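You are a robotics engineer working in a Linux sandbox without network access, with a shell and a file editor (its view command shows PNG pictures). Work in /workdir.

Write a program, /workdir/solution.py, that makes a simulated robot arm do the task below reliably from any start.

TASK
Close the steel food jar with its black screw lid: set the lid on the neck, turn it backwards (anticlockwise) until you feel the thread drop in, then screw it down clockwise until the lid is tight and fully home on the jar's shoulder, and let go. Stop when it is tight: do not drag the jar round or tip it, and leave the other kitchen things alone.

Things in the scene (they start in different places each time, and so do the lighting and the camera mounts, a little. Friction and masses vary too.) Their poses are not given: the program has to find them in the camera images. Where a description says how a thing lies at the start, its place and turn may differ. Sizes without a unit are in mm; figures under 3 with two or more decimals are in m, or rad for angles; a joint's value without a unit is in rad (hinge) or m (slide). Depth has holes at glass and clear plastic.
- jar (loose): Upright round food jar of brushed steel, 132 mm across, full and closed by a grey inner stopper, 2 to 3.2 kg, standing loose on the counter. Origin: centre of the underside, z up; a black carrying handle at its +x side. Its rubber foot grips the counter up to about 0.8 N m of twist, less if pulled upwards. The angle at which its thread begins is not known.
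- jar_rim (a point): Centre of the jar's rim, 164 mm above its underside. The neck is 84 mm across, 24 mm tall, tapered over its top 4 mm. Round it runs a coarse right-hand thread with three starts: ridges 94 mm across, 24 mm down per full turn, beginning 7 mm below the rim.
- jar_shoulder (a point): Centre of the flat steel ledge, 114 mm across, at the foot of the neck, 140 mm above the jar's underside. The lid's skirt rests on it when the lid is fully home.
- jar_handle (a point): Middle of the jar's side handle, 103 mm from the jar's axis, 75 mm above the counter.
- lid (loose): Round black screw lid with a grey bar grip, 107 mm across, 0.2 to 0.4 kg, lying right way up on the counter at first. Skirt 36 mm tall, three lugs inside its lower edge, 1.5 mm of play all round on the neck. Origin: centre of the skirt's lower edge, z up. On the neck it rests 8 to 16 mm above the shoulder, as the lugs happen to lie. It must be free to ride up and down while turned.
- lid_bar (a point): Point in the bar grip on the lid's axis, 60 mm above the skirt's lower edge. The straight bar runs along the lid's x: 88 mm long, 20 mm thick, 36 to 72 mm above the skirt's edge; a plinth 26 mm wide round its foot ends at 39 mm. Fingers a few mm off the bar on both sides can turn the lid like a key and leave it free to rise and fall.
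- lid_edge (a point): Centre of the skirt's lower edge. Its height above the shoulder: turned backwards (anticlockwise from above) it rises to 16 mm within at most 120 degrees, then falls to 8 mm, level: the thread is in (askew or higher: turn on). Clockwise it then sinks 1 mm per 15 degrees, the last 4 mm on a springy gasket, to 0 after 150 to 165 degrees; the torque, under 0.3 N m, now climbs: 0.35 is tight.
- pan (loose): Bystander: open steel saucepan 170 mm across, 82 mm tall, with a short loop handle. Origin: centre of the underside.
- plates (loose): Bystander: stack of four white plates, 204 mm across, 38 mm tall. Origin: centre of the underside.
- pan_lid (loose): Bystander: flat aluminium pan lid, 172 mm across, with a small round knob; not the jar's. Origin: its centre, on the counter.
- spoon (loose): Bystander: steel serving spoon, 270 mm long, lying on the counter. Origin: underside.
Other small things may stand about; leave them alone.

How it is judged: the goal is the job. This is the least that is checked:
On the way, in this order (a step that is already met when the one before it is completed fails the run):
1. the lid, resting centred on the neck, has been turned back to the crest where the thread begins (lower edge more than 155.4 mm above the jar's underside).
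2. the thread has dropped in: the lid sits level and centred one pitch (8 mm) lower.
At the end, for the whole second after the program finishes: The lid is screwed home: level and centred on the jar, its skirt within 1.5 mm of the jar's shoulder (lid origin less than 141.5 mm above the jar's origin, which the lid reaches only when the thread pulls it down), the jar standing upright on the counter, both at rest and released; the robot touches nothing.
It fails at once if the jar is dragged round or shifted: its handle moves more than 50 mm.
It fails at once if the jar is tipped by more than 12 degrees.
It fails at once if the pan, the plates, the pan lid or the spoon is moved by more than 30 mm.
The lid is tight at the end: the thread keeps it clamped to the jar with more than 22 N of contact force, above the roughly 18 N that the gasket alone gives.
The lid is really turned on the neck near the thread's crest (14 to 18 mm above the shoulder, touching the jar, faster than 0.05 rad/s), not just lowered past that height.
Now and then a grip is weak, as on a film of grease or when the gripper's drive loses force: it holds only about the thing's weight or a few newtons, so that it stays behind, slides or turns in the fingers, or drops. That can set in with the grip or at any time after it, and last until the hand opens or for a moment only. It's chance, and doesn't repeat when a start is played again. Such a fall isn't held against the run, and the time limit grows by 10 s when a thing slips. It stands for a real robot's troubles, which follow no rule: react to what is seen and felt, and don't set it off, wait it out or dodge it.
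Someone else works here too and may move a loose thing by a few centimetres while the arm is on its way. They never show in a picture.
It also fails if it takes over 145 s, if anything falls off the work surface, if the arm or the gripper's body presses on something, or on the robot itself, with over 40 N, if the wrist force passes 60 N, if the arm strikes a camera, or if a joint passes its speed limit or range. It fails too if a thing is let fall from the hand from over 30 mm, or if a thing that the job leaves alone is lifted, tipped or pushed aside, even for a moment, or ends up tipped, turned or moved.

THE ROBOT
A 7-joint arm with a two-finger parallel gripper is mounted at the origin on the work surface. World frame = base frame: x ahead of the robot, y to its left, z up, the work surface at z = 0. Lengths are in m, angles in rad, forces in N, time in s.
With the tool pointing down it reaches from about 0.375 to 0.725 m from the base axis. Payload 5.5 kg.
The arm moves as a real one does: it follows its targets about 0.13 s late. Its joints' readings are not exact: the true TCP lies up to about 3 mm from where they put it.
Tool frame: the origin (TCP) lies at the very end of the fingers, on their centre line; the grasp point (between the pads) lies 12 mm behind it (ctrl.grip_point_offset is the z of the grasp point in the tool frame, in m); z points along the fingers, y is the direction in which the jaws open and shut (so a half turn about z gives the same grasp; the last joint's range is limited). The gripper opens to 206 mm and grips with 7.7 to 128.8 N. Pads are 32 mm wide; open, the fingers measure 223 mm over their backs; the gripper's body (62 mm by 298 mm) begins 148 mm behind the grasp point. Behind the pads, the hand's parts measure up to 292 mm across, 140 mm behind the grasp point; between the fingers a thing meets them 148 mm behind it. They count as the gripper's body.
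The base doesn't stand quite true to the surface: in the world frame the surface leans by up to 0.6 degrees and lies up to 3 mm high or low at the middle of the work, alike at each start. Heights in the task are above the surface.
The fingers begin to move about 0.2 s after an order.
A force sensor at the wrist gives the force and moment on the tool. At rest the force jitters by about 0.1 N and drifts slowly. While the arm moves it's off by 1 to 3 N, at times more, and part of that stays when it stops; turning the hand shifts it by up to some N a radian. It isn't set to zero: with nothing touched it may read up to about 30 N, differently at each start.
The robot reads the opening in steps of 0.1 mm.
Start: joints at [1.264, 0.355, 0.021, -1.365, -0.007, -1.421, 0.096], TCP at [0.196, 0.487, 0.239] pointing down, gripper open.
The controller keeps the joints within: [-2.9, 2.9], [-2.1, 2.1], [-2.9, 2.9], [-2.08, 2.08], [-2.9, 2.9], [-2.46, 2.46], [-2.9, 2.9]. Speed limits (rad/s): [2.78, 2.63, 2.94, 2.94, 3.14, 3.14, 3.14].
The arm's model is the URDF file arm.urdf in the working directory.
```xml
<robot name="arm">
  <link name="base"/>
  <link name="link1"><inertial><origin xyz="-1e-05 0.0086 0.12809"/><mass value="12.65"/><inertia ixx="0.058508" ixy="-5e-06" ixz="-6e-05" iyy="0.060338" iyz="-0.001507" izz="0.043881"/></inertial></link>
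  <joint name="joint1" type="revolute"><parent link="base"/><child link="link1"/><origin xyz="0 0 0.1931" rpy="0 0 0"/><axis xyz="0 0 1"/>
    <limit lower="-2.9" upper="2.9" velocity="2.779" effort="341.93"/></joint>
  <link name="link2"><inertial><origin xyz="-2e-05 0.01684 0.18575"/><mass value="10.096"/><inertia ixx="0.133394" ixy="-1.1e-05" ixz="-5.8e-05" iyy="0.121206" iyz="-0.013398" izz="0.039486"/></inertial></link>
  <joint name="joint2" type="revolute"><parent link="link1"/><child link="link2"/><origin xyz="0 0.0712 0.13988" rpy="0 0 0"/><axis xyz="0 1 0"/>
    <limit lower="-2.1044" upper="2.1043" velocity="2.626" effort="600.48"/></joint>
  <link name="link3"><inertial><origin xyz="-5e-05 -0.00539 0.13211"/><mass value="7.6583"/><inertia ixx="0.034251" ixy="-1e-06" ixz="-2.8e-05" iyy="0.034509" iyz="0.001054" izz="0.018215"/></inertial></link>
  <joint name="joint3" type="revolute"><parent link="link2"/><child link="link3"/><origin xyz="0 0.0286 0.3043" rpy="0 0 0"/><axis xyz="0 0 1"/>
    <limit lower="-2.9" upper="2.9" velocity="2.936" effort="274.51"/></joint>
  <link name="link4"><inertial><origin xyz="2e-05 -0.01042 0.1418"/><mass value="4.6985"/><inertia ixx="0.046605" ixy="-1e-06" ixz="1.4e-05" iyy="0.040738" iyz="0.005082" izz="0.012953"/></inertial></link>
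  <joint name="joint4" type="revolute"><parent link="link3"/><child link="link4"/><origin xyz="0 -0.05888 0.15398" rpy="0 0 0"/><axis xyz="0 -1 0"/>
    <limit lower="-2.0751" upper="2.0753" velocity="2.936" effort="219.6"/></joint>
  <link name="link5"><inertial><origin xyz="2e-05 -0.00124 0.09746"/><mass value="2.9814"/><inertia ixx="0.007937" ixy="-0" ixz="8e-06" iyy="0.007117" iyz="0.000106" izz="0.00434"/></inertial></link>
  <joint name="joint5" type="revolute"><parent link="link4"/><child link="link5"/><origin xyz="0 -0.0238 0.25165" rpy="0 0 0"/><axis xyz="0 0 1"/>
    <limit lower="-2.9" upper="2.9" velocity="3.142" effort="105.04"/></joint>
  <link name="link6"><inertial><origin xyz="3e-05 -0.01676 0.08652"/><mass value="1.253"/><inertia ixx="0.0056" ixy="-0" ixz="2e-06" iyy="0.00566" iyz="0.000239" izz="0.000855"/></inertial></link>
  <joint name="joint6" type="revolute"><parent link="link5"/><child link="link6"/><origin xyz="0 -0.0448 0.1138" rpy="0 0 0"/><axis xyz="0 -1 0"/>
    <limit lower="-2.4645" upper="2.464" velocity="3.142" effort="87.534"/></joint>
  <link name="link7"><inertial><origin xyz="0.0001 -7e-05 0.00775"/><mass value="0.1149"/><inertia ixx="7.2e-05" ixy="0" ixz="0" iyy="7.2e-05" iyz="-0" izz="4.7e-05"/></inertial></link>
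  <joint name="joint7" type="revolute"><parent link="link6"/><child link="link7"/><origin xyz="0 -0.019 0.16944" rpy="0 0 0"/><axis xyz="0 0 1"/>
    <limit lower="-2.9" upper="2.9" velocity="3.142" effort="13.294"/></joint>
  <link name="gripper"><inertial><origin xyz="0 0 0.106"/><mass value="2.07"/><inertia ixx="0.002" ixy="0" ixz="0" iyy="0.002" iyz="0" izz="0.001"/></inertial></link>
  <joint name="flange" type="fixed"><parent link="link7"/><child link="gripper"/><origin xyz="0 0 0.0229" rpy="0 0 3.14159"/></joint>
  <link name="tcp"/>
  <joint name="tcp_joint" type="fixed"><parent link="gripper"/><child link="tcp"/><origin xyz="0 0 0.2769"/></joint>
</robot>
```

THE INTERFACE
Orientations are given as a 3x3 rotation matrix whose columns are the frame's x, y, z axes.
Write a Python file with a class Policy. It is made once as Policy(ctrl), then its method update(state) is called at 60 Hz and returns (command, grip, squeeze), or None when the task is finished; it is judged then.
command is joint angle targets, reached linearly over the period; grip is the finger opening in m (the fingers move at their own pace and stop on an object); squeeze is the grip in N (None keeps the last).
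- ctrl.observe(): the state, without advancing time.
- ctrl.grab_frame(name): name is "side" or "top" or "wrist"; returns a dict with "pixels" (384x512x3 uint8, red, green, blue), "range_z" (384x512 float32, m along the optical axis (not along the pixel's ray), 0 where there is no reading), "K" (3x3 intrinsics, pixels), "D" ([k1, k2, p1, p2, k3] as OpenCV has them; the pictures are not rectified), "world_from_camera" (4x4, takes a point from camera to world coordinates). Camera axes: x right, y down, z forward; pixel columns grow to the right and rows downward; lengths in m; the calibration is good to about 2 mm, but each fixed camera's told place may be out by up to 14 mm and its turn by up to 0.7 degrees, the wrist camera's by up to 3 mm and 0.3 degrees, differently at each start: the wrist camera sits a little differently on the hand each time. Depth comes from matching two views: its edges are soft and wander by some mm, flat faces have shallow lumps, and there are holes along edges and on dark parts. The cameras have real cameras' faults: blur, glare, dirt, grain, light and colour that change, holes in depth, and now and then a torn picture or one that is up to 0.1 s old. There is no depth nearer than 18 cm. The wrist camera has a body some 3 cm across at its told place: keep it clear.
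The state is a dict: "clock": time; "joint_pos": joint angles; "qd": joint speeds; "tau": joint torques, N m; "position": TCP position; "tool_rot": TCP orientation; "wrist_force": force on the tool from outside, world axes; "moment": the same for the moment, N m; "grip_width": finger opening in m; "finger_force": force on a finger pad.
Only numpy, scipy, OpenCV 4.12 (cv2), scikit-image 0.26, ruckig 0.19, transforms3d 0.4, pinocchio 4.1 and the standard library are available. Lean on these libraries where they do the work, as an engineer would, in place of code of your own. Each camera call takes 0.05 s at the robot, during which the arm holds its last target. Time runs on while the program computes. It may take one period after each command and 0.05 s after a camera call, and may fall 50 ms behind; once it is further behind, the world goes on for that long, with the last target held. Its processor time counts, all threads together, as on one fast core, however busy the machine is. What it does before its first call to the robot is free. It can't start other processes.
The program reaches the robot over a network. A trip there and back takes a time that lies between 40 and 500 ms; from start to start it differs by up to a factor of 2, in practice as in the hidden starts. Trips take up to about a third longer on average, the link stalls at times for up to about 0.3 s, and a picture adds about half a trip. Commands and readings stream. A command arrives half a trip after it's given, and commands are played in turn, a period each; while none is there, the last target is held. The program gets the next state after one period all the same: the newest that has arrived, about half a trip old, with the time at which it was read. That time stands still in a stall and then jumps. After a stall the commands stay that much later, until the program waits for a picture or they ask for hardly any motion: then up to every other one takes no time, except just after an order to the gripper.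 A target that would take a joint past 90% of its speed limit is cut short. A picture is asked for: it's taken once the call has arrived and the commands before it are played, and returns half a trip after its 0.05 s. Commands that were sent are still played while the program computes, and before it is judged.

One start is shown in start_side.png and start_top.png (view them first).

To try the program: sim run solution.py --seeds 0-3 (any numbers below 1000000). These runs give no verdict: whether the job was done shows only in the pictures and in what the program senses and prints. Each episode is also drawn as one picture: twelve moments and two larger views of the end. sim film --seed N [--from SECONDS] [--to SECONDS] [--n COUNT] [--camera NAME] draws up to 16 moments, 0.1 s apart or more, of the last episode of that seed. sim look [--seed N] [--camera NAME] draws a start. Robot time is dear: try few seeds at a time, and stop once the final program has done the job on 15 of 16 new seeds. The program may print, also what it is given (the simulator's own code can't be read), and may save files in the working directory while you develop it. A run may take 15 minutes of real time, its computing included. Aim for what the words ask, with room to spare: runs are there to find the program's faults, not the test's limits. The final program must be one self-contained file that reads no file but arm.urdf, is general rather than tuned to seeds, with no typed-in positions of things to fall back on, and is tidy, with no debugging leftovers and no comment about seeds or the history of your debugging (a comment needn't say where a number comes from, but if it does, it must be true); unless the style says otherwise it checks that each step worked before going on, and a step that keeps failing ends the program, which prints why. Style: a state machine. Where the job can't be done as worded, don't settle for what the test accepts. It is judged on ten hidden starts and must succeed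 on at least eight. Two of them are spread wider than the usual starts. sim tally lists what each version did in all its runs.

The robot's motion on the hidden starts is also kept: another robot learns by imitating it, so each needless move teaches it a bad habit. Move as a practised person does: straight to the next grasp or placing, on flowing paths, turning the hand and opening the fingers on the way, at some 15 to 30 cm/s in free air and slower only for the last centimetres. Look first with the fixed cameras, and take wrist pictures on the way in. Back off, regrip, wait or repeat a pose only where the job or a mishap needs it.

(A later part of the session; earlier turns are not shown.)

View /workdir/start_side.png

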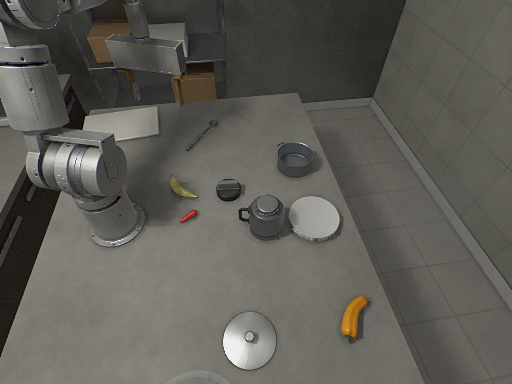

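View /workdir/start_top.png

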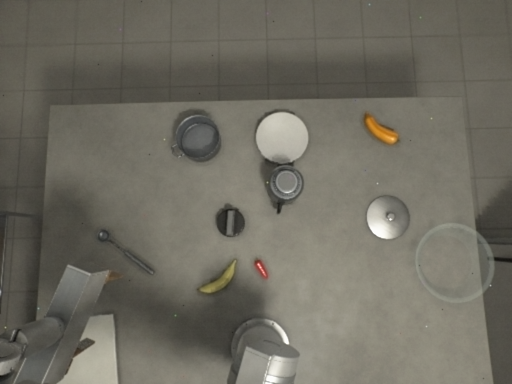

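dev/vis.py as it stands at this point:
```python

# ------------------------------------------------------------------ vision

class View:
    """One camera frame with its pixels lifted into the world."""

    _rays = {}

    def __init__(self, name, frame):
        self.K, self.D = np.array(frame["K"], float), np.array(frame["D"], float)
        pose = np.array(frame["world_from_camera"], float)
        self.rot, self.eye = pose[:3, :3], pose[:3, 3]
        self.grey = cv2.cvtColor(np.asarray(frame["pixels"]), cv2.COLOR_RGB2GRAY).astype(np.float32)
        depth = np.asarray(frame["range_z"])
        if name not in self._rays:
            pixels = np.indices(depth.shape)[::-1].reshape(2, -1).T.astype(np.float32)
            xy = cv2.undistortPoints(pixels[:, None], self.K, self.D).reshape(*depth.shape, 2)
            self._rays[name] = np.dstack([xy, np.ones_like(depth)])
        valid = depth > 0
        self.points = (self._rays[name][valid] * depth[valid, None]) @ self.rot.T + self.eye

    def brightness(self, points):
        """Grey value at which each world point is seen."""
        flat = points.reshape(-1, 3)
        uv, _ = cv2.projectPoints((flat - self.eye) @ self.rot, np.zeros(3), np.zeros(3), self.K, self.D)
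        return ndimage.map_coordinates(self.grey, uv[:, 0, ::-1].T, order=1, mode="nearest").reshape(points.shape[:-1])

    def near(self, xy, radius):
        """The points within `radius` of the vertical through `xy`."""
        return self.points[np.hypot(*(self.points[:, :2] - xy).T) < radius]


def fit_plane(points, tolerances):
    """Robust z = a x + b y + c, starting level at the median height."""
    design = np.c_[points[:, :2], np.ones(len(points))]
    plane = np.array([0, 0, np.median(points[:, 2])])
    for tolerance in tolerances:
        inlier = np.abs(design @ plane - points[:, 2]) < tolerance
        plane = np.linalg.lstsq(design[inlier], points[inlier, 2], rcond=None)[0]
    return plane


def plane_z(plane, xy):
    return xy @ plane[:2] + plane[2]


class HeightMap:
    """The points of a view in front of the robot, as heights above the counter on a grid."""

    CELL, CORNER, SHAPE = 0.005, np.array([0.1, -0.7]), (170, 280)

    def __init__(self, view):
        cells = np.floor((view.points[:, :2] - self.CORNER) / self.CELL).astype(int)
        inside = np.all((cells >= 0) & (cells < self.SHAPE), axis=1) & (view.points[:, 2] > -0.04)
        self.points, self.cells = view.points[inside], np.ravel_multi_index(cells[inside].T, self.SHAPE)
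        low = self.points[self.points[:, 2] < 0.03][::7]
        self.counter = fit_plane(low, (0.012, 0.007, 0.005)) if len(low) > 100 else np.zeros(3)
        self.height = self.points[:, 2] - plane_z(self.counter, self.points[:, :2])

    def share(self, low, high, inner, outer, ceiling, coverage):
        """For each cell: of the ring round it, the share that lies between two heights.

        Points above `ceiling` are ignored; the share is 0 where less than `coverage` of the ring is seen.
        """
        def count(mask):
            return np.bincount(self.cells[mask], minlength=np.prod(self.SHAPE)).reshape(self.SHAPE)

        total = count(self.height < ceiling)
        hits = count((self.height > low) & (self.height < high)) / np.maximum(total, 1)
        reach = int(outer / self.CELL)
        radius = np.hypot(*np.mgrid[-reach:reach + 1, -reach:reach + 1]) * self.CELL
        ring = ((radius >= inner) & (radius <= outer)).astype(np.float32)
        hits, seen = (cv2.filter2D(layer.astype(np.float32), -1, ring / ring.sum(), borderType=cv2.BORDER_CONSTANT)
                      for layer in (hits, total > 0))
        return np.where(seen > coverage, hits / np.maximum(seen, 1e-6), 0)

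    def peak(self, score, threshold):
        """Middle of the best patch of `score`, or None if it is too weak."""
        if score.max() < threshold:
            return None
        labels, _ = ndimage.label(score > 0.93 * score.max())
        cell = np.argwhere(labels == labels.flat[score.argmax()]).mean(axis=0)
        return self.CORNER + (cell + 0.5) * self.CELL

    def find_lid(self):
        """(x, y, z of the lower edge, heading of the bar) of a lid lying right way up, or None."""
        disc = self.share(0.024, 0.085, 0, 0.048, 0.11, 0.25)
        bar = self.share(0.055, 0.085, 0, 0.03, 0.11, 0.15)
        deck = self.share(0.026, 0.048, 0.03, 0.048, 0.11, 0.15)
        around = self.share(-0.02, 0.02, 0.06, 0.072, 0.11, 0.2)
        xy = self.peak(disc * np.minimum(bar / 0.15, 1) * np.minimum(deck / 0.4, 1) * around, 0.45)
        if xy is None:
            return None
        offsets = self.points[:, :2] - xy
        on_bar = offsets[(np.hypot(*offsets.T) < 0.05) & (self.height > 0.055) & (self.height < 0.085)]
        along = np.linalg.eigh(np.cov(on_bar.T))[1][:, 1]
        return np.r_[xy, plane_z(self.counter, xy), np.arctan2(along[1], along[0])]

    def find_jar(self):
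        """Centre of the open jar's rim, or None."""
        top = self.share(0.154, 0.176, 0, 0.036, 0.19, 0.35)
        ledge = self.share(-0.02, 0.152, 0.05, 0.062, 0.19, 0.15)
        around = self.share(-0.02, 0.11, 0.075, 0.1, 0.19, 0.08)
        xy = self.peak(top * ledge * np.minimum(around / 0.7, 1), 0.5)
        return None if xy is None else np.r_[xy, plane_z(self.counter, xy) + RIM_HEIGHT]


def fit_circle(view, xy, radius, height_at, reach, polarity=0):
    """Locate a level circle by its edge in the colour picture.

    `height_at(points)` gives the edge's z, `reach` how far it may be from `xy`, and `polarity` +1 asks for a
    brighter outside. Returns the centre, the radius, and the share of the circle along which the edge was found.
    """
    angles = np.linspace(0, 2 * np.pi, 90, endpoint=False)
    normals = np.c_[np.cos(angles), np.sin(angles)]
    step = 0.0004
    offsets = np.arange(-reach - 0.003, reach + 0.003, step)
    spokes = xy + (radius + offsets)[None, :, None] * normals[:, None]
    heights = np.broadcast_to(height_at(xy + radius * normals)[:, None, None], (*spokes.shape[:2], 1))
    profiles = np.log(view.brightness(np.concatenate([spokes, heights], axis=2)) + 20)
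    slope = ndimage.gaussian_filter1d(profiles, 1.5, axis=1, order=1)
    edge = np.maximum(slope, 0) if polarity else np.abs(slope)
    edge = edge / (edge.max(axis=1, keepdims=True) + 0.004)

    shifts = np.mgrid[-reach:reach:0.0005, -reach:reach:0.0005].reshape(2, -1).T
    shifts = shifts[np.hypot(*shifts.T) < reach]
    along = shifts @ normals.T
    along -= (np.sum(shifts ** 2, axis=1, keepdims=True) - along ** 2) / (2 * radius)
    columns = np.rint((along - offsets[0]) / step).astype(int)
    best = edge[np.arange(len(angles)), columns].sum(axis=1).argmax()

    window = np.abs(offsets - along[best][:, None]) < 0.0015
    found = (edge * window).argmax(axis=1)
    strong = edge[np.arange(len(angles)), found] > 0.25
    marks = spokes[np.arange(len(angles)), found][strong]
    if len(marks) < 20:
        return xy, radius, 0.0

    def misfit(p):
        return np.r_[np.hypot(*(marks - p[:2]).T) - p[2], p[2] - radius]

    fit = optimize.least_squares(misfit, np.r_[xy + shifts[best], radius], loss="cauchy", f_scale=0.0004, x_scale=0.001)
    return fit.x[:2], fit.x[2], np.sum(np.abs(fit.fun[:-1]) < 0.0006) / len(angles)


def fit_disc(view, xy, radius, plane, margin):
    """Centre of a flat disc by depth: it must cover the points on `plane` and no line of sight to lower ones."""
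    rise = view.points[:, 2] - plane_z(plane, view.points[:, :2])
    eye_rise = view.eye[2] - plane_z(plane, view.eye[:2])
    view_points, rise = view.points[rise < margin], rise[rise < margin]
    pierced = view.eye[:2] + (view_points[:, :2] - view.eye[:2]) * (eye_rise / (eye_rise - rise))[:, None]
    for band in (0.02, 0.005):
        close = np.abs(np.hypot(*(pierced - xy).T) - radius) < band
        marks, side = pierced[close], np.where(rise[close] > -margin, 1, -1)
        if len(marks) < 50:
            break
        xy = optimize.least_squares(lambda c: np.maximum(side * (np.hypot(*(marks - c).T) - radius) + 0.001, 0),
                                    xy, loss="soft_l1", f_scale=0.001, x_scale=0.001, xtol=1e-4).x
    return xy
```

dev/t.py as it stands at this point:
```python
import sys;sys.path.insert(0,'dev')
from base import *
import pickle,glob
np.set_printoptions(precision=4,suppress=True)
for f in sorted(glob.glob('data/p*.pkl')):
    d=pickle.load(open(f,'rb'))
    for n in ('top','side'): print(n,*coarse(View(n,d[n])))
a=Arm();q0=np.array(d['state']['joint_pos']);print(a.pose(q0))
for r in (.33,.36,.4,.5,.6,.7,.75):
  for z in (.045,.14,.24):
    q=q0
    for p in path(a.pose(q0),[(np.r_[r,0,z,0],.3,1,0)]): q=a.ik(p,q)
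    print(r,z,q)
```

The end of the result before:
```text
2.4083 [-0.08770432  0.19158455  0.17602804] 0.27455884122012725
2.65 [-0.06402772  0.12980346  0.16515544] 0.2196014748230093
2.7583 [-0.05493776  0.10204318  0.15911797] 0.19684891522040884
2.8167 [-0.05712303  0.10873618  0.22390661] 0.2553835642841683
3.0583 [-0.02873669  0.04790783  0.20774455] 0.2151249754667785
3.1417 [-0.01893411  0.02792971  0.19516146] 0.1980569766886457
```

```bash
cd /workdir; cat > solution.py <<'E'
"""Close a screw-top food jar: pick up the lid, set it on the neck, find the thread and screw it tight.

The tool always points down, so a pose is (x, y, z, yaw) of the fingertips. Each state of the
machine is a generator that yields once per control period and returns the next state.
"""
from collections import Counter, deque, namedtuple
from enum import Enum, auto

import cv2
import numpy as np
import pinocchio as pin
import ruckig
from scipy import ndimage, optimize

cv2.setNumThreads(1)

DT = 1 / 60

# Jar and lid. Heights of the lid are those of its lower edge above the jar's shoulder.
RIM_HEIGHT = 0.164
NECK_HEIGHT = 0.024
RIM_RADIUS = 0.040
STOPPER_RADIUS = 0.031
LID_RADIUS = 0.0527
SKIRT_HEIGHT = 0.036
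BAR_THICKNESS = 0.020
LEAD = 0.024 / (2 * np.pi)      # rise of the thread per radian
CREST = 0.016
THREAD_IN = 0.008
TURN_TO_HOME = np.radians(150)  # least turn from the drop to the shoulder

# Hand.
PAD_HALF_WIDTH = 0.016
OPEN_GAP = 0.080
KEY_GAP = 0.025
CLEAR_GAP = 0.110               # wide enough to turn round the bar
BACKLASH = 0.15                 # turn of the hand from the middle until the key meets the bar
CARRY_SQUEEZE = 30.0
LIGHT_SQUEEZE = 7.7             # the bar slides in the pads before it presses hard
TIGHT_SQUEEZE = 14.0            # the fingers give way before the jar's foot does
GRASP_HEIGHT = 0.051            # fingertips above the lid's lower edge
KEY_HEIGHT = 0.047
HOVER_HEIGHT = 0.115
WRIST_AT_JAR = -0.3             # last joint's angle that leaves room for both turns
WRIST_LIMIT = 2.85

# Motion.
FREE_SPEED = 0.28
NEAR_SPEED = 0.15
TOUCH_SPEED = 0.008
FREE_TURN = 1.6
BACK_TURN = 0.7
SCREW_TURN = 1.0
TIGHTEN_TURN = 0.18
SETTLE_TIME = 0.3
REPLY_TIME = 2.0                # longest wait for an order to show in the readings
VIEW_DISTANCE = 0.13            # from here the held lid does not hide the neck
TIGHT_TORQUE = 0.38


def wrap(angle, period=2 * np.pi):
    return (angle + period / 2) % period - period / 2


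def heading(angle):
    return np.array([np.cos(angle), np.sin(angle)])


def pointing_down(yaw):
    c, s = heading(yaw)
    return np.array([[c, s, 0], [s, -c, 0], [0, 0, -1.0]])


# ------------------------------------------------------------------ motion

class Arm:
    """Kinematics with the third joint held, which keeps the elbow up."""

    def __init__(self):
        self.model = pin.buildModelFromUrdf("arm.urdf")
        self.data = self.model.createData()
        self.tcp = self.model.getFrameId("tcp")
        self.limit = np.minimum(-self.model.lowerPositionLimit, self.model.upperPositionLimit) - 0.02

    def placement(self, q):
        pin.framesForwardKinematics(self.model, self.data, q)
        return self.data.oMf[self.tcp]

    def pose(self, q):
        tool = self.placement(q)
        return np.r_[tool.translation, np.arctan2(tool.rotation[1, 0], tool.rotation[0, 0])]

    def solve(self, pose, q, steps=3):
        """Joint angles for `pose` near `q`. With a joint at its limit, the tool leans to keep its place."""
        weights = np.array([1, 1, 1, 0.05, 0.05, 0.5])
        for _ in range(steps):
            tool = self.placement(q)
            error = weights * np.r_[pose[:3] - tool.translation, pin.log3(pointing_down(pose[3]) @ tool.rotation.T)]
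            jacobian = weights[:, None] * pin.computeFrameJacobian(
                self.model, self.data, q, self.tcp, pin.LOCAL_WORLD_ALIGNED)
            free = np.arange(7) != 2
            for _ in range(2):
                step = np.linalg.solve(jacobian.T @ jacobian * np.outer(free, free) + 1e-6 * np.eye(7),
                                       jacobian.T @ error * free)
                free &= (np.abs(q) < self.limit) | (q * step < 0)
            q = np.clip(q + step, -self.limit, self.limit)
        return q

    def yaw_for_wrist(self, position, wrist):
        """The yaw at which the last joint stands at `wrist` with the tool at `position`."""
        azimuth = np.arctan2(position[1], position[0])
        q = self.solve(np.r_[position, azimuth], np.array([azimuth, 0.4, 0, -1.4, 0, -1.3, 0]), steps=8)
        return azimuth + q[6] - wrist


# A straight stretch; it sets off `overlap` seconds before the one before it ends, which rounds the corner.
Leg = namedtuple("Leg", "goal speed overlap", defaults=(FREE_SPEED, 0.0))


def progress(delta, speed):
    """Jerk-limited progress from 0 to 1 along one leg, one value per period."""
    span = max(np.linalg.norm(delta[:3]) / speed, abs(delta[3]) / FREE_TURN, 1e-3)
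    request = ruckig.InputParameter(1)
    request.current_position, request.target_position = [0.0], [span]
    request.max_velocity, request.max_acceleration, request.max_jerk = [1.0], [3.5], [25.0]
    trajectory = ruckig.Trajectory(1)
    ruckig.Ruckig(1).calculate(request, trajectory)
    return np.array([trajectory.at_time(t)[0][0] / span for t in np.arange(DT, trajectory.duration + DT, DT)])


def blend(start, legs):
    """The poses along overlapping legs, one per period."""
    parts, begin, end, here = [], 0, 0, start
    for leg in legs:
        share = progress(leg.goal - here, leg.speed)
        begin = max(end - int(leg.overlap / DT), begin)
        parts.append((begin, share, leg.goal - here))
        end, here = max(end, begin + len(share)), leg.goal
    return start + sum(np.outer(np.r_[np.zeros(first), share, np.ones(end - first - len(share))], delta)
                       for first, share, delta in parts)


def distance_to_segment(point, a, b):
    along = np.clip((point - a) @ (b - a) / max((b - a) @ (b - a), 1e-9), 0, 1)
    return np.linalg.norm(a + along * (b - a) - point)


# ------------------------------------------------------------------ vision

class View:
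    """One camera frame with its depth pixels lifted into the world."""

    _rays = {}

    def __init__(self, name, frame):
        self.K, self.D = np.array(frame["K"], float), np.array(frame["D"], float)
        pose = np.array(frame["world_from_camera"], float)
        self.rot, self.eye = pose[:3, :3], pose[:3, 3]
        self.rgb = np.asarray(frame["pixels"], np.float32)
        depth = np.asarray(frame["range_z"])
        if name not in self._rays:
            pixels = np.indices(depth.shape)[::-1].reshape(2, -1).T.astype(np.float32)
            xy = cv2.undistortPoints(pixels[:, None], self.K, self.D).reshape(*depth.shape, 2)
            self._rays[name] = np.dstack([xy, np.ones_like(depth)])
        valid = depth > 0
        self.points = (self._rays[name][valid] * depth[valid, None]) @ self.rot.T + self.eye

    def colour(self, points):
        """Colour in which each point of a two-dimensional array of world points is seen."""
        local = (points.reshape(-1, 3) - self.eye) @ self.rot
        uv, _ = cv2.projectPoints(local, np.zeros(3), np.zeros(3), self.K, self.D)
        return cv2.remap(self.rgb, uv.reshape(*points.shape[:2], 2).astype(np.float32), None,
                         cv2.INTER_LINEAR, borderMode=cv2.BORDER_REPLICATE)

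    def near(self, centre, radius, band):
        """The points within `radius` of `centre` sideways and within `band` of it in height."""
        points = self.points[np.abs(self.points[:, 2] - centre[2]) < band]
        return points[np.hypot(*(points[:, :2] - centre[:2]).T) < radius]


def fit_plane(points, tolerances):
    """Robust z = a x + b y + c, starting level at the median height."""
    middle = np.median(points, axis=0)
    design = np.c_[points[:, :2] - middle[:2], np.ones(len(points))]
    plane = np.array([0, 0, middle[2]])
    for tolerance in tolerances:
        inlier = np.abs(design @ plane - points[:, 2]) < tolerance
        plane = np.linalg.lstsq(design[inlier], points[inlier, 2], rcond=None)[0]
    return plane - [0, 0, middle[:2] @ plane[:2]]


def plane_z(plane, xy):
    return xy @ plane[:2] + plane[2]


def long_axis(offsets):
    """Heading of the line through the origin along which `offsets` spread most."""
    x, y = np.linalg.eigh(offsets.T @ offsets)[1][:, 1]
    return np.arctan2(y, x)


# `centre` is the middle of the lower edge, `yaw` the bar's heading, `tilt` the angle from level.
Lid = namedtuple("Lid", "centre yaw tilt")


class HeightMap:
    """Finds the lid and the jar by shape, in a grid of heights above the counter."""

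    CELL, CORNER, SHAPE = 0.005, np.array([0.1, -0.7]), (170, 280)

    def __init__(self, view):
        cells = np.floor((view.points[:, :2] - self.CORNER) / self.CELL).astype(int)
        inside = np.all((cells >= 0) & (cells < self.SHAPE), axis=1) & (view.points[:, 2] > -0.04)
        self.points, self.cells = view.points[inside], np.ravel_multi_index(cells[inside].T, self.SHAPE)
        low = self.points[self.points[:, 2] < 0.03][::7]
        self.counter = fit_plane(low, (0.012, 0.007, 0.005)) if len(low) > 100 else np.zeros(3)
        self.height = self.points[:, 2] - plane_z(self.counter, self.points[:, :2])

    def share(self, heights, radii, ceiling, coverage):
        """For each cell, the share of the ring between `radii` round it that lies between `heights`.

        Points above `ceiling` are ignored; the share is 0 where less than `coverage` of the ring is seen.
        """
        def count(mask):
            return np.bincount(self.cells[mask], minlength=np.prod(self.SHAPE)).reshape(self.SHAPE)

        total = count(self.height < ceiling)
        hits = count((self.height > heights[0]) & (self.height < heights[1])) / np.maximum(total, 1)
        reach = int(radii[1] / self.CELL)
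        radius = np.hypot(*np.mgrid[-reach:reach + 1, -reach:reach + 1]) * self.CELL
        ring = ((radius >= radii[0]) & (radius <= radii[1])).astype(np.float32)
        hits, seen = (cv2.filter2D(layer.astype(np.float32), -1, ring / ring.sum(), borderType=cv2.BORDER_CONSTANT)
                      for layer in (hits, total > 0))
        return np.where(seen > coverage, hits / np.maximum(seen, 1e-6), 0)

    def peak(self, score, threshold):
        """Middle of the best patch of `score`, or None if it is too weak."""
        if score.max() < threshold:
            return None
        labels, _ = ndimage.label(score > 0.93 * score.max())
        cell = np.argwhere(labels == labels.flat[score.argmax()]).mean(axis=0)
        return self.CORNER + (cell + 0.5) * self.CELL

    def find_lid(self):
        """The lid right way up on the counter or, after a fall, on a low thing or on the jar. None if unseen."""
        for base in (0, 0.015, 0.03, 0.045, 0.15, 0.165):
            ceiling = base + 0.1
            disc = self.share((base + 0.024, base + 0.085), (0, 0.048), ceiling, 0.25)
            bar = self.share((base + 0.055, base + 0.085), (0, 0.03), ceiling, 0.15)
            deck = self.share((base + 0.026, base + 0.048), (0.03, 0.048), ceiling, 0.15)
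            around = self.share((-0.02, base + 0.02), (0.06, 0.072), ceiling, 0.2)
            xy = self.peak(disc * np.minimum(bar / 0.15, 1) * np.minimum(deck / 0.4, 1) * around, 0.5)
            if xy is not None:
                offsets = self.points[:, :2] - xy
                on_bar = (np.hypot(*offsets.T) < 0.05) & (np.abs(self.height - base - 0.07) < 0.015)
                return Lid(np.r_[xy, plane_z(self.counter, xy) + base], long_axis(offsets[on_bar]), 0.0)
        return None

    def find_jar(self):
        """Centre of the open jar's rim, or None."""
        top = self.share((0.154, 0.176), (0, 0.036), 0.19, 0.35)
        ledge = self.share((-0.02, 0.152), (0.05, 0.062), 0.19, 0.15)
        around = self.share((-0.02, 0.11), (0.075, 0.1), 0.19, 0.08)
        xy = self.peak(top * ledge * np.minimum(around / 0.7, 1), 0.5)
        return None if xy is None else np.r_[xy, plane_z(self.counter, xy) + RIM_HEIGHT]


def fit_disc(view, xy, radius, plane, margin):
    """Centre of a flat disc by depth: it must cover the points on `plane` and no line of sight to lower ones."""
    rise = view.points[:, 2] - plane_z(plane, view.points[:, :2])
    points, rise = view.points[rise < margin], rise[rise < margin]
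    eye_rise = view.eye[2] - plane_z(plane, view.eye[:2])
    pierced = view.eye[:2] + (points[:, :2] - view.eye[:2]) * (eye_rise / (eye_rise - rise))[:, None]
    for band in (0.02, 0.005):
        close = np.abs(np.hypot(*(pierced - xy).T) - radius) < band
        marks, side = pierced[close], np.where(rise[close] > -margin, 1, -1)
        if len(marks) < 50:
            break
        xy = optimize.least_squares(lambda c: np.maximum(side * (np.hypot(*(marks - c).T) - radius) + 0.001, 0),
                                    xy, loss="soft_l1", f_scale=0.001, x_scale=0.001, xtol=1e-4).x
    return xy


def fit_circle(view, xy, radius, height_at, dark_inside):
    """Refine a circle's centre by its edge in the colour picture; `height_at(xy)` gives the edge's z.

    Returns the centre and the share of the circle along which the edge was found.
    """
    reach, step = 0.003, 0.0004
    normals = heading(np.linspace(0, 2 * np.pi, 90, endpoint=False)).T
    spoke = np.arange(len(normals))
    offsets = np.arange(-2 * reach, 2 * reach, step)
    spokes = xy + (radius + offsets)[None, :, None] * normals[:, None]
    heights = np.repeat(height_at(xy + radius * normals)[:, None], len(offsets), axis=1)
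    profiles = np.log(view.colour(np.dstack([spokes, heights])).mean(axis=2) + 20)
    slope = ndimage.gaussian_filter1d(profiles, 1.5, axis=1, order=1)
    edge = np.maximum(slope, 0) if dark_inside else np.abs(slope)
    edge /= edge.max(axis=1, keepdims=True) + 0.004

    shifts = np.mgrid[-reach:reach:0.0005, -reach:reach:0.0005].reshape(2, -1).T
    shifts = shifts[np.hypot(*shifts.T) < reach]
    along = shifts @ normals.T
    best = edge[spoke, np.rint((along - offsets[0]) / step).astype(int)].sum(axis=1).argmax()

    found = (edge * (np.abs(offsets - along[best][:, None]) < 0.0015)).argmax(axis=1)
    marks = spokes[spoke, found][edge[spoke, found] > 0.25]
    if len(marks) < 20:
        return xy, 0.0
    fit = optimize.least_squares(lambda p: np.r_[np.hypot(*(marks - p[:2]).T) - p[2], 3 * (p[2] - radius)],
                                 np.r_[xy + shifts[best], radius], loss="cauchy", f_scale=0.0004, x_scale=0.001)
    return fit.x[:2], np.sum(np.abs(fit.fun[:-1]) < 0.0006) / len(normals)


def measure_lid(view, guess):
    """The lid whose lower edge is near `guess`, from a wrist view; None if it is not there."""
    deck = view.near(guess + [0, 0, SKIRT_HEIGHT], 0.047, 0.016)
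    if len(deck) < 400:
        return None
    plane = fit_plane(deck, (0.006, 0.003, 0.002, 0.0015))
    rough = fit_disc(view, guess[:2], LID_RADIUS, plane, 0.008)

    def outline_height(xy):
        skirt_shows = np.sum((view.eye[:2] - xy) * (xy - rough), axis=1) > 0
        return plane_z(plane, xy) - SKIRT_HEIGHT * skirt_shows

    fine, support = fit_circle(view, rough, LID_RADIUS, outline_height, dark_inside=True)
    xy = fine if support > 0.3 else rough
    top = np.r_[xy, plane_z(plane, xy)]
    bar = view.near(top + [0, 0, 0.034], 0.05, 0.01)
    if len(bar) < 50:
        return None
    return Lid(top + SKIRT_HEIGHT * np.r_[plane[:2], -1], long_axis(bar[:, :2] - xy), np.hypot(*plane[:2]))


def measure_rim(view, guess):
    """Centre of the jar's rim near `guess`, from a wrist view, and whether the stopper's whole edge confirmed it."""
    z = np.median(view.near(guess, 0.036, 0.015)[:, 2])
    rough = fit_disc(view, guess[:2], RIM_RADIUS, np.array([0, 0, z]), 0.003)
    fine, support = fit_circle(view, rough, STOPPER_RADIUS, lambda xy: np.full(len(xy), z), dark_inside=False)
    return np.r_[fine if support > 0.6 else rough, z], support > 0.6


def fingertip_shift(view, tcp, rot, middle):
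    """How far along the tool's x the orange fingertips, closed on the bar, are seen from where they are."""
    xs = PAD_HALF_WIDTH + np.arange(0.005, -0.005, -0.0002)
    ys = middle + np.outer([-1, 1], BAR_THICKNESS / 2 + np.linspace(0.004, 0.007, 4)).ravel()
    x, y = np.meshgrid(xs, ys, indexing="ij")
    rgb = view.colour(np.dstack([x, y, np.zeros_like(x)]) @ rot.T + tcp)
    orange = ((rgb[..., 0] - rgb[..., 2]) / (rgb.sum(axis=2) + 30)).mean(axis=1)
    return xs[ndimage.gaussian_filter1d(orange, 2, order=1).argmax()] - PAD_HALF_WIDTH


# ------------------------------------------------------------------ the task

class State(Enum):
    SURVEY = auto()
    REACH = auto()
    GRASP = auto()
    CARRY = auto()
    AIM = auto()
    SET_ON = auto()
    TURN_BACK = auto()
    SCREW = auto()
    LET_GO = auto()
    PUT_DOWN = auto()
    SEARCH = auto()
    DONE = auto()


MAX_VISITS = 6


class GiveUp(Exception):
    """The job cannot go on; the message says why."""


class Policy:
    def __init__(self, ctrl):
        self.ctrl = ctrl
        self.arm = Arm()
        self.handlers = {
            State.SURVEY: self.survey, State.REACH: self.reach, State.GRASP: self.grasp,
            State.CARRY: self.carry, State.AIM: self.aim, State.SET_ON: self.set_on,
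            State.TURN_BACK: self.turn_back, State.SCREW: self.screw, State.LET_GO: self.let_go,
            State.PUT_DOWN: self.put_down, State.SEARCH: self.search,
        }
        self.machine = self.run()

        self.reading = ctrl.observe()
        self.q = np.array(self.reading["joint_pos"], float)
        self.pose = self.arm.pose(self.q)
        self.turn_rate = 0.0
        self.gap, self.squeeze = self.reading["grip_width"], CARRY_SQUEEZE

        self.mount = None               # wrist camera's told place in the tool frame
        self.bias = np.zeros(3)         # how far off that camera sees things, in the tool frame
        self.lid = None                 # the lid where it lies
        self.rim = None                 # centre of the jar's rim
        self.rest_place = None          # a free place on the counter for the lid
        self.hang = None                # the held lid's lower edge, relative to the fingertips
        self.lid_height = None          # the lid's height once it is on the neck
        self.turned_back = 0.0          # how far the lid has been turned back on the neck
        self.drop_yaw = None            # the hand's yaw when the thread dropped in

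    def update(self, state):
        self.reading = state
        try:
            next(self.machine)
        except StopIteration:
            return None
        return self.q, self.gap, self.squeeze

    def run(self):
        state, visits = State.SURVEY, Counter()
        try:
            while state is not State.DONE:
                visits[state] += 1
                if visits[state] > MAX_VISITS:
                    raise GiveUp(f"{state.name} keeps failing")
                self.say(state.name)
                state = yield from self.handlers[state]()
            self.say("done: the lid is tight and home")
        except GiveUp as reason:
            self.say(f"giving up: {reason}")

    def say(self, text):
        print(f"{self.reading['clock']:5.1f} s  {text}")

    # -------------------------------------------------------------- senses

    @property
    def shoulder(self):
        return self.rim[2] - NECK_HEIGHT

    def lid_lost(self):
        return self.reading["grip_width"] < BAR_THICKNESS - 0.005

    def picture(self, camera):
        return View(camera, self.ctrl.grab_frame(camera))

    def wrist_picture(self):
        yield from self.wait(SETTLE_TIME)
        return self.picture("wrist")

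    def fingertips_in(self, view):
        """Where the fingertips were when a wrist picture was taken."""
        return view.eye - view.rot @ self.mount

    def check_lid_on_neck(self):
        """Measure the lid on the jar. Returns it if it sits round the neck, else None."""
        for _ in range(2):
            view = yield from self.wrist_picture()
            lid = measure_lid(view, np.r_[self.rim[:2], self.shoulder + THREAD_IN])
            if lid is None:
                continue
            self.lid_height = lid.centre[2] - self.shoulder
            offset = (lid.centre - pointing_down(self.pose[3]) @ self.bias - self.rim)[:2]
            off_centre = np.linalg.norm(offset)
            self.say(f"lid {1000 * self.lid_height:.1f} mm above the shoulder, {1000 * off_centre:.1f} mm off centre, "
                     f"tilted {np.degrees(lid.tilt):.1f} deg")
            if self.lid_height < CREST + 0.004 and off_centre < 0.012 and lid.tilt < np.radians(7):
                self.rim[:2] += offset * max(0.5, 1 - 0.0015 / max(off_centre, 1e-6))
                return lid
        return None

    # -------------------------------------------------------------- moves

    def command(self, pose):
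        self.pose = pose
        self.q = self.arm.solve(pose, self.q)

    def wait(self, seconds, until=lambda: False):
        """Hold still; returns whether `until` came true in time."""
        for _ in range(round(seconds / DT)):
            if until():
                return True
            yield
        return False

    def move(self, *legs, stop_if=lambda: False):
        """Follow the legs. If `stop_if` comes true, brake along the path and return False."""
        poses = blend(self.pose, legs)
        index, pace, braking = 0.0, 1.0, False
        while pace > 0:
            braking = braking or stop_if()
            pace -= braking * DT / 0.15
            before = int(index)
            if before >= len(poses) - 1:
                self.command(poses[-1])
                yield
                break
            self.command(poses[before] + (index - before) * (poses[before + 1] - poses[before]))
            index += pace
            yield
        return not braking

    def rise(self, z, speed=FREE_SPEED):
        """A leg straight up to at least `z`."""
        return Leg(np.r_[self.pose[:2], max(self.pose[2], z), self.pose[3]], speed)

    def set_gap(self, gap):
        self.gap = gap
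        if not (yield from self.wait(REPLY_TIME, lambda: abs(self.reading["grip_width"] - gap) < 0.002)):
            self.say(f"the fingers stay at {1000 * self.reading['grip_width']:.0f} mm, not {1000 * gap:.0f} mm")

    def key_step(self, rate, lead):
        """One period of turning about the jar's axis, climbing `lead` per radian."""
        self.turn_rate += np.clip(rate - self.turn_rate, -4 * DT, 4 * DT)
        turn = self.turn_rate * DT
        centring = np.clip((self.rim[:2] - self.pose[:2]) * 6, -0.015, 0.015) * DT
        self.command(self.pose + np.r_[centring, lead * turn, turn])

    def stop_turning(self, lead):
        while self.turn_rate != 0:
            self.key_step(0, lead)
            yield

    def wrist_is_spent(self, direction):
        """Whether turning on (+1 anticlockwise) would take the last joint to its limit."""
        return -direction * self.q[6] + self.turn_rate ** 2 / 8 > WRIST_LIMIT

    def rewind_wrist(self, direction):
        """Open clear of the bar and take it again half a turn earlier. Returns the change of yaw."""
        self.say("the wrist is at the end of its range: taking the bar again")
        swing = -direction * (np.pi + BACKLASH)
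        yield from self.set_gap(CLEAR_GAP)
        yield from self.move(Leg(self.pose + [0, 0, 0, swing]))
        yield from self.set_gap(KEY_GAP)
        return -direction * np.pi

    def bar_yaw(self, lid):
        """Of the two yaws that fit the bar, the one nearer the middle of the wrist's range."""
        middle = np.arctan2(lid.centre[1], lid.centre[0]) - WRIST_AT_JAR / 2
        return middle + wrap(lid.yaw - middle, np.pi)

    # -------------------------------------------------------------- states

    def survey(self):
        """Find the lid and the jar with the fixed cameras."""
        camera = self.picture("wrist")
        self.mount = camera.rot.T @ (camera.eye - self.reading["position"])
        for name in ("top", "side"):
            scene = HeightMap(self.picture(name))
            self.lid = self.lid or scene.find_lid()
            self.rim = scene.find_jar() if self.rim is None else self.rim
            if self.lid and self.rim is not None:
                return State.REACH
            yield
        self.say("the lid is not seen" if self.lid is None else "the jar is not seen")
        return State.SURVEY

    def reach(self):
        """Go over the lid and measure it with the wrist camera."""
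        if not 0.33 < np.linalg.norm(self.lid.centre[:2]) < 0.77:
            raise GiveUp("the lid is out of reach")
        self.gap = OPEN_GAP
        hover = np.r_[self.lid.centre + [0, 0, HOVER_HEIGHT], self.bar_yaw(self.lid)]
        over_jar = self.rim[2] + 0.045
        if hover[2] < over_jar and distance_to_segment(self.rim[:2], self.pose[:2], hover[:2]) < 0.15:
            yield from self.move(self.rise(over_jar), Leg(np.r_[hover[:2], over_jar, hover[3]], overlap=0.3),
                                 Leg(hover, overlap=0.55))
        else:
            yield from self.move(Leg(hover))
        for _ in range(2):
            view = yield from self.wrist_picture()
            rough = HeightMap(view).find_lid()
            lid = rough and measure_lid(view, rough.centre)
            if lid:
                shift = np.linalg.norm(lid.centre - self.lid.centre)
                self.lid = lid
                return State.GRASP if shift < 0.05 else State.REACH
        self.say("the lid is not under the hand")
        return State.SEARCH

    def grasp(self):
        """Go down round the bar and close on it."""
        centre = self.lid.centre - pointing_down(self.pose[3]) @ self.bias
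        yaw = self.pose[3] + wrap(self.lid.yaw - self.pose[3], np.pi)
        self.squeeze = CARRY_SQUEEZE
        free = self.reading["wrist_force"][2]
        arrived = yield from self.move(Leg(np.r_[centre[:2], self.pose[2], yaw], NEAR_SPEED),
                                       Leg(np.r_[centre + [0, 0, GRASP_HEIGHT], yaw], NEAR_SPEED, overlap=0.45),
                                       stop_if=lambda: self.reading["wrist_force"][2] - free > 12)
        if not arrived:
            self.say("the fingers met something on the way down")
            return State.SEARCH
        self.gap = 0.0

        def gripped():
            return (abs(self.reading["grip_width"] - BAR_THICKNESS) < 0.002
                    and self.reading["finger_force"] > CARRY_SQUEEZE / 2)

        yield from self.wait(REPLY_TIME, lambda: gripped() or self.lid_lost())
        if not gripped():
            self.say(f"no firm grip: {1000 * self.reading['grip_width']:.0f} mm, {self.reading['finger_force']:.0f} N")
            return State.SEARCH
        if self.rest_place is None:
            self.rest_place = self.pose.copy()
        self.hang = np.array([0, 0, -GRASP_HEIGHT])
        return State.CARRY

    def carry(self):
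        """Bring the lid up beside the jar, to where the wrist camera sees both it and the neck."""
        z = self.rim[2] + 0.016 - self.hang[2]
        yaw = self.arm.yaw_for_wrist(np.r_[self.rim[:2], z], WRIST_AT_JAR)
        places = self.rim[:2] - VIEW_DISTANCE * heading(yaw + np.linspace(-1.35, 1.35, 28)).T
        beyond_reach = np.maximum(np.abs(np.hypot(*places.T) - 0.5) - 0.2, 0)
        place = places[np.argmin(np.hypot(*(places - self.pose[:2]).T) + 100 * beyond_reach)]
        close = distance_to_segment(self.rim[:2], self.pose[:2], place) < VIEW_DISTANCE - 0.01
        arrived = yield from self.move(self.rise(z), Leg(np.r_[place, z, yaw], overlap=0.2 if close else 0.6),
                                       stop_if=self.lid_lost)
        if not arrived:
            self.say("the lid slipped out of the hand")
            return State.SEARCH
        return State.AIM

    def aim(self):
        """Measure the neck and the held lid in one picture, so that the camera's own error cancels."""
        for last_try in (False, True):
            view = yield from self.wrist_picture()
            if self.lid_lost():
                self.say("the lid slipped out of the hand")
                return State.SEARCH
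            tcp, rot = self.fingertips_in(view), pointing_down(self.pose[3])
            lid = measure_lid(view, tcp + self.hang) or measure_lid(view, tcp + self.hang - [0, 0, 0.015])
            rim = HeightMap(view).find_jar()
            if lid is None or rim is None:
                continue
            rim, confirmed = measure_rim(view, rim)
            shift = np.linalg.norm((rim - self.rim)[:2])
            if not confirmed and shift > 0.015:
                self.rim = rim
                return State.CARRY
            if confirmed or last_try:
                break
        if rim is None:
            self.say("the jar is not where it was")
            for name in ("top", "side"):
                rim = HeightMap(self.picture(name)).find_jar() if rim is None else rim
            self.rim = self.rim if rim is None else rim
            return State.CARRY
        if lid is None or lid.tilt > np.radians(5):
            self.say("the lid has turned in the fingers")
            return State.PUT_DOWN
        middle = (lid.centre - tcp) @ rot[:, 1]
        self.bias = np.array([fingertip_shift(view, tcp, rot, middle), middle, 0])
        self.rim, self.hang = rim - rot @ self.bias, lid.centre - rot @ self.bias - tcp
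        return State.SET_ON

    def set_on(self):
        """Lower the lid over the neck until it rests on the thread, and loosen the fingers to a key."""
        def at_height(height):
            return np.r_[np.r_[self.rim[:2], self.shoulder + height] - self.hang, self.pose[3]]

        above = at_height(NECK_HEIGHT + 0.014)
        legs = [Leg(above), Leg(at_height(NECK_HEIGHT + 0.002), 0.06, overlap=0.2)]
        if above[2] > self.pose[2] + 0.004:
            legs.insert(0, self.rise(above[2]))
        held = yield from self.move(*legs, stop_if=self.lid_lost)
        self.squeeze = LIGHT_SQUEEZE
        forces = deque(maxlen=45)

        def touched():
            forces.append(self.reading["wrist_force"][2])
            return self.lid_lost() or forces[-1] - np.median(forces) > 6

        if held:
            yield from self.move(Leg(at_height(THREAD_IN - 0.002), TOUCH_SPEED), stop_if=touched)
        if self.lid_lost():
            self.say("the lid slipped out of the hand")
            return State.SEARCH
        touch_height = self.reading["position"][2] + self.hang[2] - self.shoulder
        if touch_height > NECK_HEIGHT - 0.002:
            self.say("the lid came down on the rim")
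            self.squeeze = CARRY_SQUEEZE
            return State.CARRY
        self.gap = KEY_GAP
        yield from self.wait(0.25)
        if not (yield from self.check_lid_on_neck()):
            self.say("the lid does not sit round the neck")
            return State.SEARCH
        self.turned_back = 0.0
        return State.TURN_BACK

    def turn_back(self):
        """Turn anticlockwise until the lugs fall off the thread's crest.

        The hand climbs a little slower than the thread, so the pads bear lightly on the bar; that load
        collapses when the lid drops.
        """
        self.squeeze = LIGHT_SQUEEZE
        start_height = self.lid_height
        key_z = self.shoulder + start_height + KEY_HEIGHT
        if abs(key_z - self.pose[2]) > 0.004:
            yield from self.move(Leg(np.r_[self.rim[:2], key_z, self.pose[3]], 0.05))
        if self.wrist_is_spent(+1) or self.q[6] < 0.5 - WRIST_LIMIT:
            yield from self.rewind_wrist(+1)
        start_yaw = self.pose[3] + BACKLASH
        last_yaw = start_yaw + max(CREST - start_height, 0) / LEAD + 0.6
        loads, clock, felt = deque(maxlen=14), None, False
        while not felt and self.pose[3] < last_yaw and not self.wrist_is_spent(+1):
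            load = self.reading["finger_force"]
            if self.reading["clock"] != clock:
                clock = self.reading["clock"]
                loads.append(load)
            usual = np.median(loads)
            felt = self.pose[3] > start_yaw + 0.25 and usual > 1.2 and load < 0.4 * usual
            self.key_step(BACK_TURN, LEAD * min(0.88 + 0.04 * usual, 1.08))
            yield
        felt_yaw = self.pose[3] - (self.reading["joint_pos"][6] - self.q[6])
        yield from self.stop_turning(LEAD)

        lid = yield from self.check_lid_on_neck()
        if lid is None:
            self.say("the lid has come off the neck")
            return State.SEARCH
        self.turned_back += self.pose[3] - start_yaw
        dropped = self.lid_height < start_height + LEAD * (self.pose[3] - start_yaw) - 0.004
        seen_yaw = self.pose[3] - (self.lid_height - THREAD_IN) / LEAD
        climbed = felt or self.turned_back - (self.pose[3] - seen_yaw) > 0.4
        if not (dropped and climbed and self.lid_height < CREST - 0.003 and lid.tilt < np.radians(2.5)):
            self.say("the thread is not in yet")
            return State.TURN_BACK
        self.say("the thread dropped in, " + ("felt and seen" if felt else "seen"))
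        self.drop_yaw = felt_yaw if felt else seen_yaw + 0.3
        return State.SCREW

    def screw(self):
        """Turn clockwise, following the lid down, until the torque says tight."""
        self.squeeze = TIGHT_SQUEEZE
        home_yaw = self.drop_yaw - 2 * BACKLASH - TURN_TO_HOME
        lowest = self.shoulder + KEY_HEIGHT - 0.002
        idle, moments = deque(maxlen=30), deque(maxlen=4)
        torque, lead, regrips = 0.0, LEAD, 0
        while torque < TIGHT_TORQUE:
            load, moment = self.reading["finger_force"], self.reading["moment"][2]
            moments.append(moment)
            if load < 2.5 and self.pose[3] < self.drop_yaw - 0.5:
                idle.append(moment - 2 * PAD_HALF_WIDTH * load)
            torque = np.mean(moments) - np.median(idle) if idle else 0.0
            if self.pose[3] < home_yaw - 1.2:
                yield from self.stop_turning(0)
                self.say("the lid turns on without getting tight")
                return State.LET_GO
            if self.wrist_is_spent(-1):
                yield from self.stop_turning(0)
                swing = yield from self.rewind_wrist(-1)
                home_yaw, self.drop_yaw = home_yaw + swing, self.drop_yaw + swing
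                idle.clear()
            slow = self.pose[3] < home_yaw + 0.3 or (idle and load > 4)
            lead = LEAD * (self.pose[2] > lowest)
            self.key_step(-TIGHTEN_TURN if slow else -SCREW_TURN, lead)
            yield
        yield from self.stop_turning(0)
        self.say(f"tight: {torque:.2f} N m after {np.degrees(self.drop_yaw - self.pose[3] - 2 * BACKLASH):.0f} deg")
        yield from self.wait(0.15)
        return State.LET_GO

    def let_go(self):
        """Open, rise clear of the bar and check that the lid is home."""
        self.gap = OPEN_GAP / 2
        yield from self.wait(0.3)
        yield from self.move(self.rise(self.shoulder + HOVER_HEIGHT, NEAR_SPEED))
        yield from self.check_lid_on_neck()
        return State.DONE

    def put_down(self):
        """Stand the lid back on the counter so that it can be grasped afresh."""
        place = self.rest_place
        above = np.r_[place[:2], self.pose[2], place[3]]
        held = yield from self.move(Leg(above), Leg(place + [0, 0, 0.03, 0], overlap=0.3), stop_if=self.lid_lost)
        if held:
            self.squeeze = LIGHT_SQUEEZE
            yield from self.move(Leg(place, 0.03))
        return State.SEARCH

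    def search(self):
        """After a mishap: open the hand, get it out of the way and find the lid again."""
        self.gap = OPEN_GAP
        yield from self.wait(0.3)
        on_jar = np.linalg.norm(self.pose[:2] - self.rim[:2]) < 0.1
        yield from self.move(self.rise((self.shoulder + CREST if on_jar else 0) + HOVER_HEIGHT))
        yield from self.wait(SETTLE_TIME)
        for name in ("wrist", "top", "side"):
            lid = HeightMap(self.picture(name)).find_lid()
            if lid:
                self.lid = lid
                return State.REACH
        self.say("no lid lying right way up is seen")
        aside = np.r_[0.45 * heading(np.arctan2(self.pose[1], self.pose[0]) + 0.35), 0.3, self.pose[3] + 0.35]
        yield from self.move(self.rise(aside[2]), Leg(aside, overlap=0.3))
        return State.SEARCH
E
cat > dev/tail.py <<'E'


import pickle, os
_P = Policy
class Policy(_P):
    def __init__(s, ctrl):
        s.log=[]; s.fr=[]; s.tag=''; s.name=None
        super().__init__(ctrl)
    def say(s,t):
        if t.isupper(): s.tag=t
        super().say(t)
    def picture(s,n):
        fr=s.ctrl.grab_frame(n); s.fr.append((s.tag,n,fr,s.ctrl.observe())); return View(n,fr)
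    def update(s,st):
        r=super().update(st)
        s.log.append((s.tag,st,s.pose.copy(),s.q.copy(),s.gap))
        if s.name is None and s.lid: s.name='%03d_%03d'%(s.rim[0]*1000,s.lid.centre[0]*1000)
        if r is None:
            print('log',s.name,'bias',s.bias,'hang',s.hang); pickle.dump((s.fr,s.log),open('data/g_%s.pkl'%s.name,'wb'))
        return r
E
cat > dev/t6.py <<'E'
import sys;sys.path.insert(0,'.')
from solution import *
import pickle,glob,time
np.set_printoptions(precision=4,suppress=True,linewidth=170)
for f in sorted(glob.glob('data/p*.pkl')):
    d=pickle.load(open(f,'rb'))
    for n in ('top','side','wrist'):
        t=time.time();H=HeightMap(View(n,d[n]));print(n,H.find_lid(),H.find_jar(),round(time.time()-t,3))
for f in sorted(glob.glob('data/f_*')):
    fr,log=pickle.load(open(f,'rb'))
    for tag,n,F,st in fr[1:]:
        v=View(n,F);r=HeightMap(v).find_lid();print(tag,r and r.centre,measure_lid(v,r.centre if tag=='lid' else st['position']-[0,0,.05]))
a=Arm();q0=np.array(d['state']['joint_pos'])
for r in (.33,.375,.5,.7,.75):
  for z in (.05,.24):
    q=q0;t=time.time();P=blend(a.pose(q0),[Leg(np.r_[r,0,z,0])])
    for p in P: q=a.solve(p,q)
    print(r,z,q,a.pose(q),a.placement(q).rotation[:2,2],a.yaw_for_wrist(p[:3],0),(time.time()-t)/len(P))
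E
python dev/t6.py
```

```text
top Lid(centre=array([0.4875, 0.1239, 0.0071]), yaw=np.float64(2.4865013754666183), tilt=0.0) [ 0.4969 -0.0981  0.1734] 0.098
side Lid(centre=array([ 0.4989,  0.1325, -0.0086]), yaw=np.float64(2.5877404551699916), tilt=0.0) [ 0.5031 -0.0831  0.1578] 0.089
wrist None None 0.198
top Lid(centre=array([ 0.4281, -0.0731,  0.0031]), yaw=np.float64(-3.132254591449723), tilt=0.0) [0.5475 0.215  0.1685] 0.072
side Lid(centre=array([ 0.4325, -0.0639,  0.0046]), yaw=np.float64(3.1013805707854174), tilt=0.0) [0.5519 0.2108 0.1711] 0.066
wrist None None 0.199
top Lid(centre=array([ 0.5875,  0.2875, -0.0097]), yaw=np.float64(-2.678886906884867), tilt=0.0) [ 0.4825 -0.1275  0.1503] 0.076
side Lid(centre=array([ 0.5911,  0.2625, -0.0088]), yaw=np.float64(-2.7526543660784797), tilt=0.0) [ 0.4908 -0.1517  0.1563] 0.07
wrist None None 0.183
top Lid(centre=array([ 0.4875, -0.2311,  0.0045]), yaw=np.float64(1.9394798503863546), tilt=0.0) [0.5033 0.1233 0.1681] 0.082
side Lid(centre=array([ 0.4769, -0.2281,  0.    ]), yaw=np.float64(1.8287652069003268), tilt=0.0) [0.4925 0.1165 0.1651] 0.07
wrist None None 0.176
top Lid(centre=array([ 0.4161, -0.2075, -0.013 ]), yaw=np.float64(2.98419069552383), tilt=0.0) [0.6275 0.2275 0.1522] 0.067
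side Lid(centre=array([ 0.4181, -0.2119, -0.0073]), yaw=np.float64(3.0600795868523814), tilt=0.0) [0.6245 0.2215 0.1578] 0.065
wrist None None 0.201
top Lid(centre=array([ 0.5619,  0.1231, -0.0054]), yaw=np.float64(1.6322594890081588), tilt=0.0) [ 0.4261 -0.2775  0.1588] 0.091
side Lid(centre=array([0.5531, 0.1231, 0.0085]), yaw=np.float64(1.6360651801173192), tilt=0.0) [ 0.4237 -0.2762  0.1694] 0.082
wrist None None 0.23
lid [0.5938 0.2694 0.0007] Lid(centre=array([0.5939, 0.2694, 0.0006]), yaw=np.float64(-2.7660387011921905), tilt=np.float64(0.007045244745189548))
jar None Lid(centre=array([0.4571, 0.    , 0.1865]), yaw=np.float64(3.1315960891867625), tilt=np.float64(0.012090847071039976))
set [ 0.4925 -0.145   0.1501] Lid(centre=array([ 0.4908, -0.1433,  0.1526]), yaw=np.float64(3.1221572054439193), tilt=np.float64(0.015593891180026785))
back [ 0.4925 -0.145   0.15  ] Lid(centre=array([ 0.4924, -0.1461,  0.1508]), yaw=np.float64(1.6863847533803655), tilt=np.float64(0.008909785246746531))
tight [ 0.4939 -0.1425  0.1501] Lid(centre=array([ 0.493 , -0.1411,  0.1422]), yaw=np.float64(1.9416308017207813), tilt=np.float64(0.014907030159174117))
open [ 0.4939 -0.1425  0.1501] Lid(centre=array([ 0.493 , -0.1417,  0.1423]), yaw=np.float64(1.9801892644931742), tilt=np.float64(0.01794298802622678))
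lid [ 0.4869 -0.2281  0.0044] Lid(centre=array([ 0.4858, -0.2292,  0.0042]), yaw=np.float64(1.8813583430722205), tilt=np.float64(0.016135319925859655))
jar None Lid(centre=array([ 0.4977, -0.0076,  0.1852]), yaw=np.float64(-2.6650827053211934), tilt=np.float64(0.009712032278456637))
set [0.5011 0.1204 0.154 ] Lid(centre=array([0.4986, 0.121 , 0.1578]), yaw=np.float64(-2.6730448844948818), tilt=np.float64(0.015034560004563728))
back [0.5039 0.1225 0.1544] Lid(centre=array([0.504 , 0.1219, 0.1545]), yaw=np.float64(1.8101641743787917), tilt=np.float64(0.013730978783375078))
tight [0.4983 0.1217 0.154 ] Lid(centre=array([0.4989, 0.1219, 0.1484]), yaw=np.float64(-3.054964243584445), tilt=np.float64(0.012390286414395258))
open [0.5    0.1225 0.154 ] Lid(centre=array([0.4992, 0.1218, 0.1485]), yaw=np.float64(-3.015625496732779), tilt=np.float64(0.013596140268559452))
lid [ 0.435  -0.085   0.0014] Lid(centre=array([ 0.4365, -0.0863,  0.0013]), yaw=np.float64(3.079081355379403), tilt=np.float64(0.007816156304509613))
jar None Lid(centre=array([0.5032, 0.088 , 0.1849]), yaw=np.float64(-2.5110316237947785), tilt=np.float64(0.015514399973896175))
set [0.5425 0.2061 0.152 ] Lid(centre=array([0.5412, 0.2067, 0.1537]), yaw=np.float64(-2.5195931765119526), tilt=np.float64(0.015156403032780704))
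back [0.5425 0.2125 0.1519] Lid(centre=array([0.5446, 0.2108, 0.1525]), yaw=np.float64(2.4789585961403073), tilt=np.float64(0.007605077528922818))
tight [0.5419 0.2069 0.1519] Lid(centre=array([0.542 , 0.2068, 0.143 ]), yaw=np.float64(-2.5218679919984295), tilt=np.float64(0.014575678072500148))
open [0.5415 0.2075 0.1519] Lid(centre=array([0.5416, 0.2072, 0.1445]), yaw=np.float64(-2.517971251773944), tilt=np.float64(0.012747700088410547))
0.33 0.05 [ 0.0729  0.2873  0.0213 -2.0551  0.0375 -0.9339  0.0694] [0.3308 0.     0.0504 0.0016] [-0.1319  0.0227] 0.06357647069615655 0.00021730174481029242
0.33 0.24 [ 0.1191 -0.0692  0.0213 -1.8636  0.0015 -1.3472  0.14  ] [ 0.33  0.    0.24 -0.  ] [-0.  0.] 0.14193323444649225 0.00018539357541212396
0.375 0.05 [ 0.0916  0.2809  0.0213 -2.0551  0.0088 -0.847   0.1062] [0.3752 0.     0.0501 0.0002] [-0.0379  0.0069] 0.10063540146178115 0.00019228955109914145
0.375 0.24 [ 0.1043  0.03    0.0213 -1.7665 -0.0007 -1.3452  0.1257] [ 0.375 -0.     0.24  -0.   ] [ 0. -0.] 0.124806391300792 0.00016953475283880304
0.5 0.05 [ 0.0781  0.4649  0.0213 -1.7609 -0.012  -0.9159  0.1044] [ 0.5  -0.    0.05 -0.  ] [ 0. -0.] 0.09349881066371331 0.0001670381961724697
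0.5 0.24 [ 0.078   0.2995  0.0213 -1.4393 -0.0064 -1.4028  0.0994] [ 0.5  -0.    0.24 -0.  ] [0. 0.] 0.09349881066371304 0.00015918520472993787
0.7 0.05 [ 0.0572  0.8629  0.0213 -1.0148 -0.0169 -1.264   0.0762] [ 0.7  -0.    0.05 -0.  ] [ 0. -0.] 0.06673789210090235 0.00016518608554378972
0.7 0.24 [ 0.0608  0.8284  0.0213 -0.556  -0.0159 -1.7573  0.0723] [ 0.7  -0.    0.24 -0.  ] [ 0. -0.] 0.06673789210090547 0.00017752566120841286
0.75 0.05 [ 0.0553  1.0029  0.0213 -0.7296 -0.0182 -1.4093  0.0697] [ 0.75 -0.    0.05 -0.  ] [ 0. -0.] 0.06228290820315245 0.0001640433356875465
0.75 0.24 [ 0.0606  1.0318  0.0213 -0.1577 -0.0194 -1.9512  0.0652] [ 0.7355 -0.0008  0.2335 -0.0009] [ 0.0018 -0.    ] 0.06237388511805141 0.00016438313152479088
```

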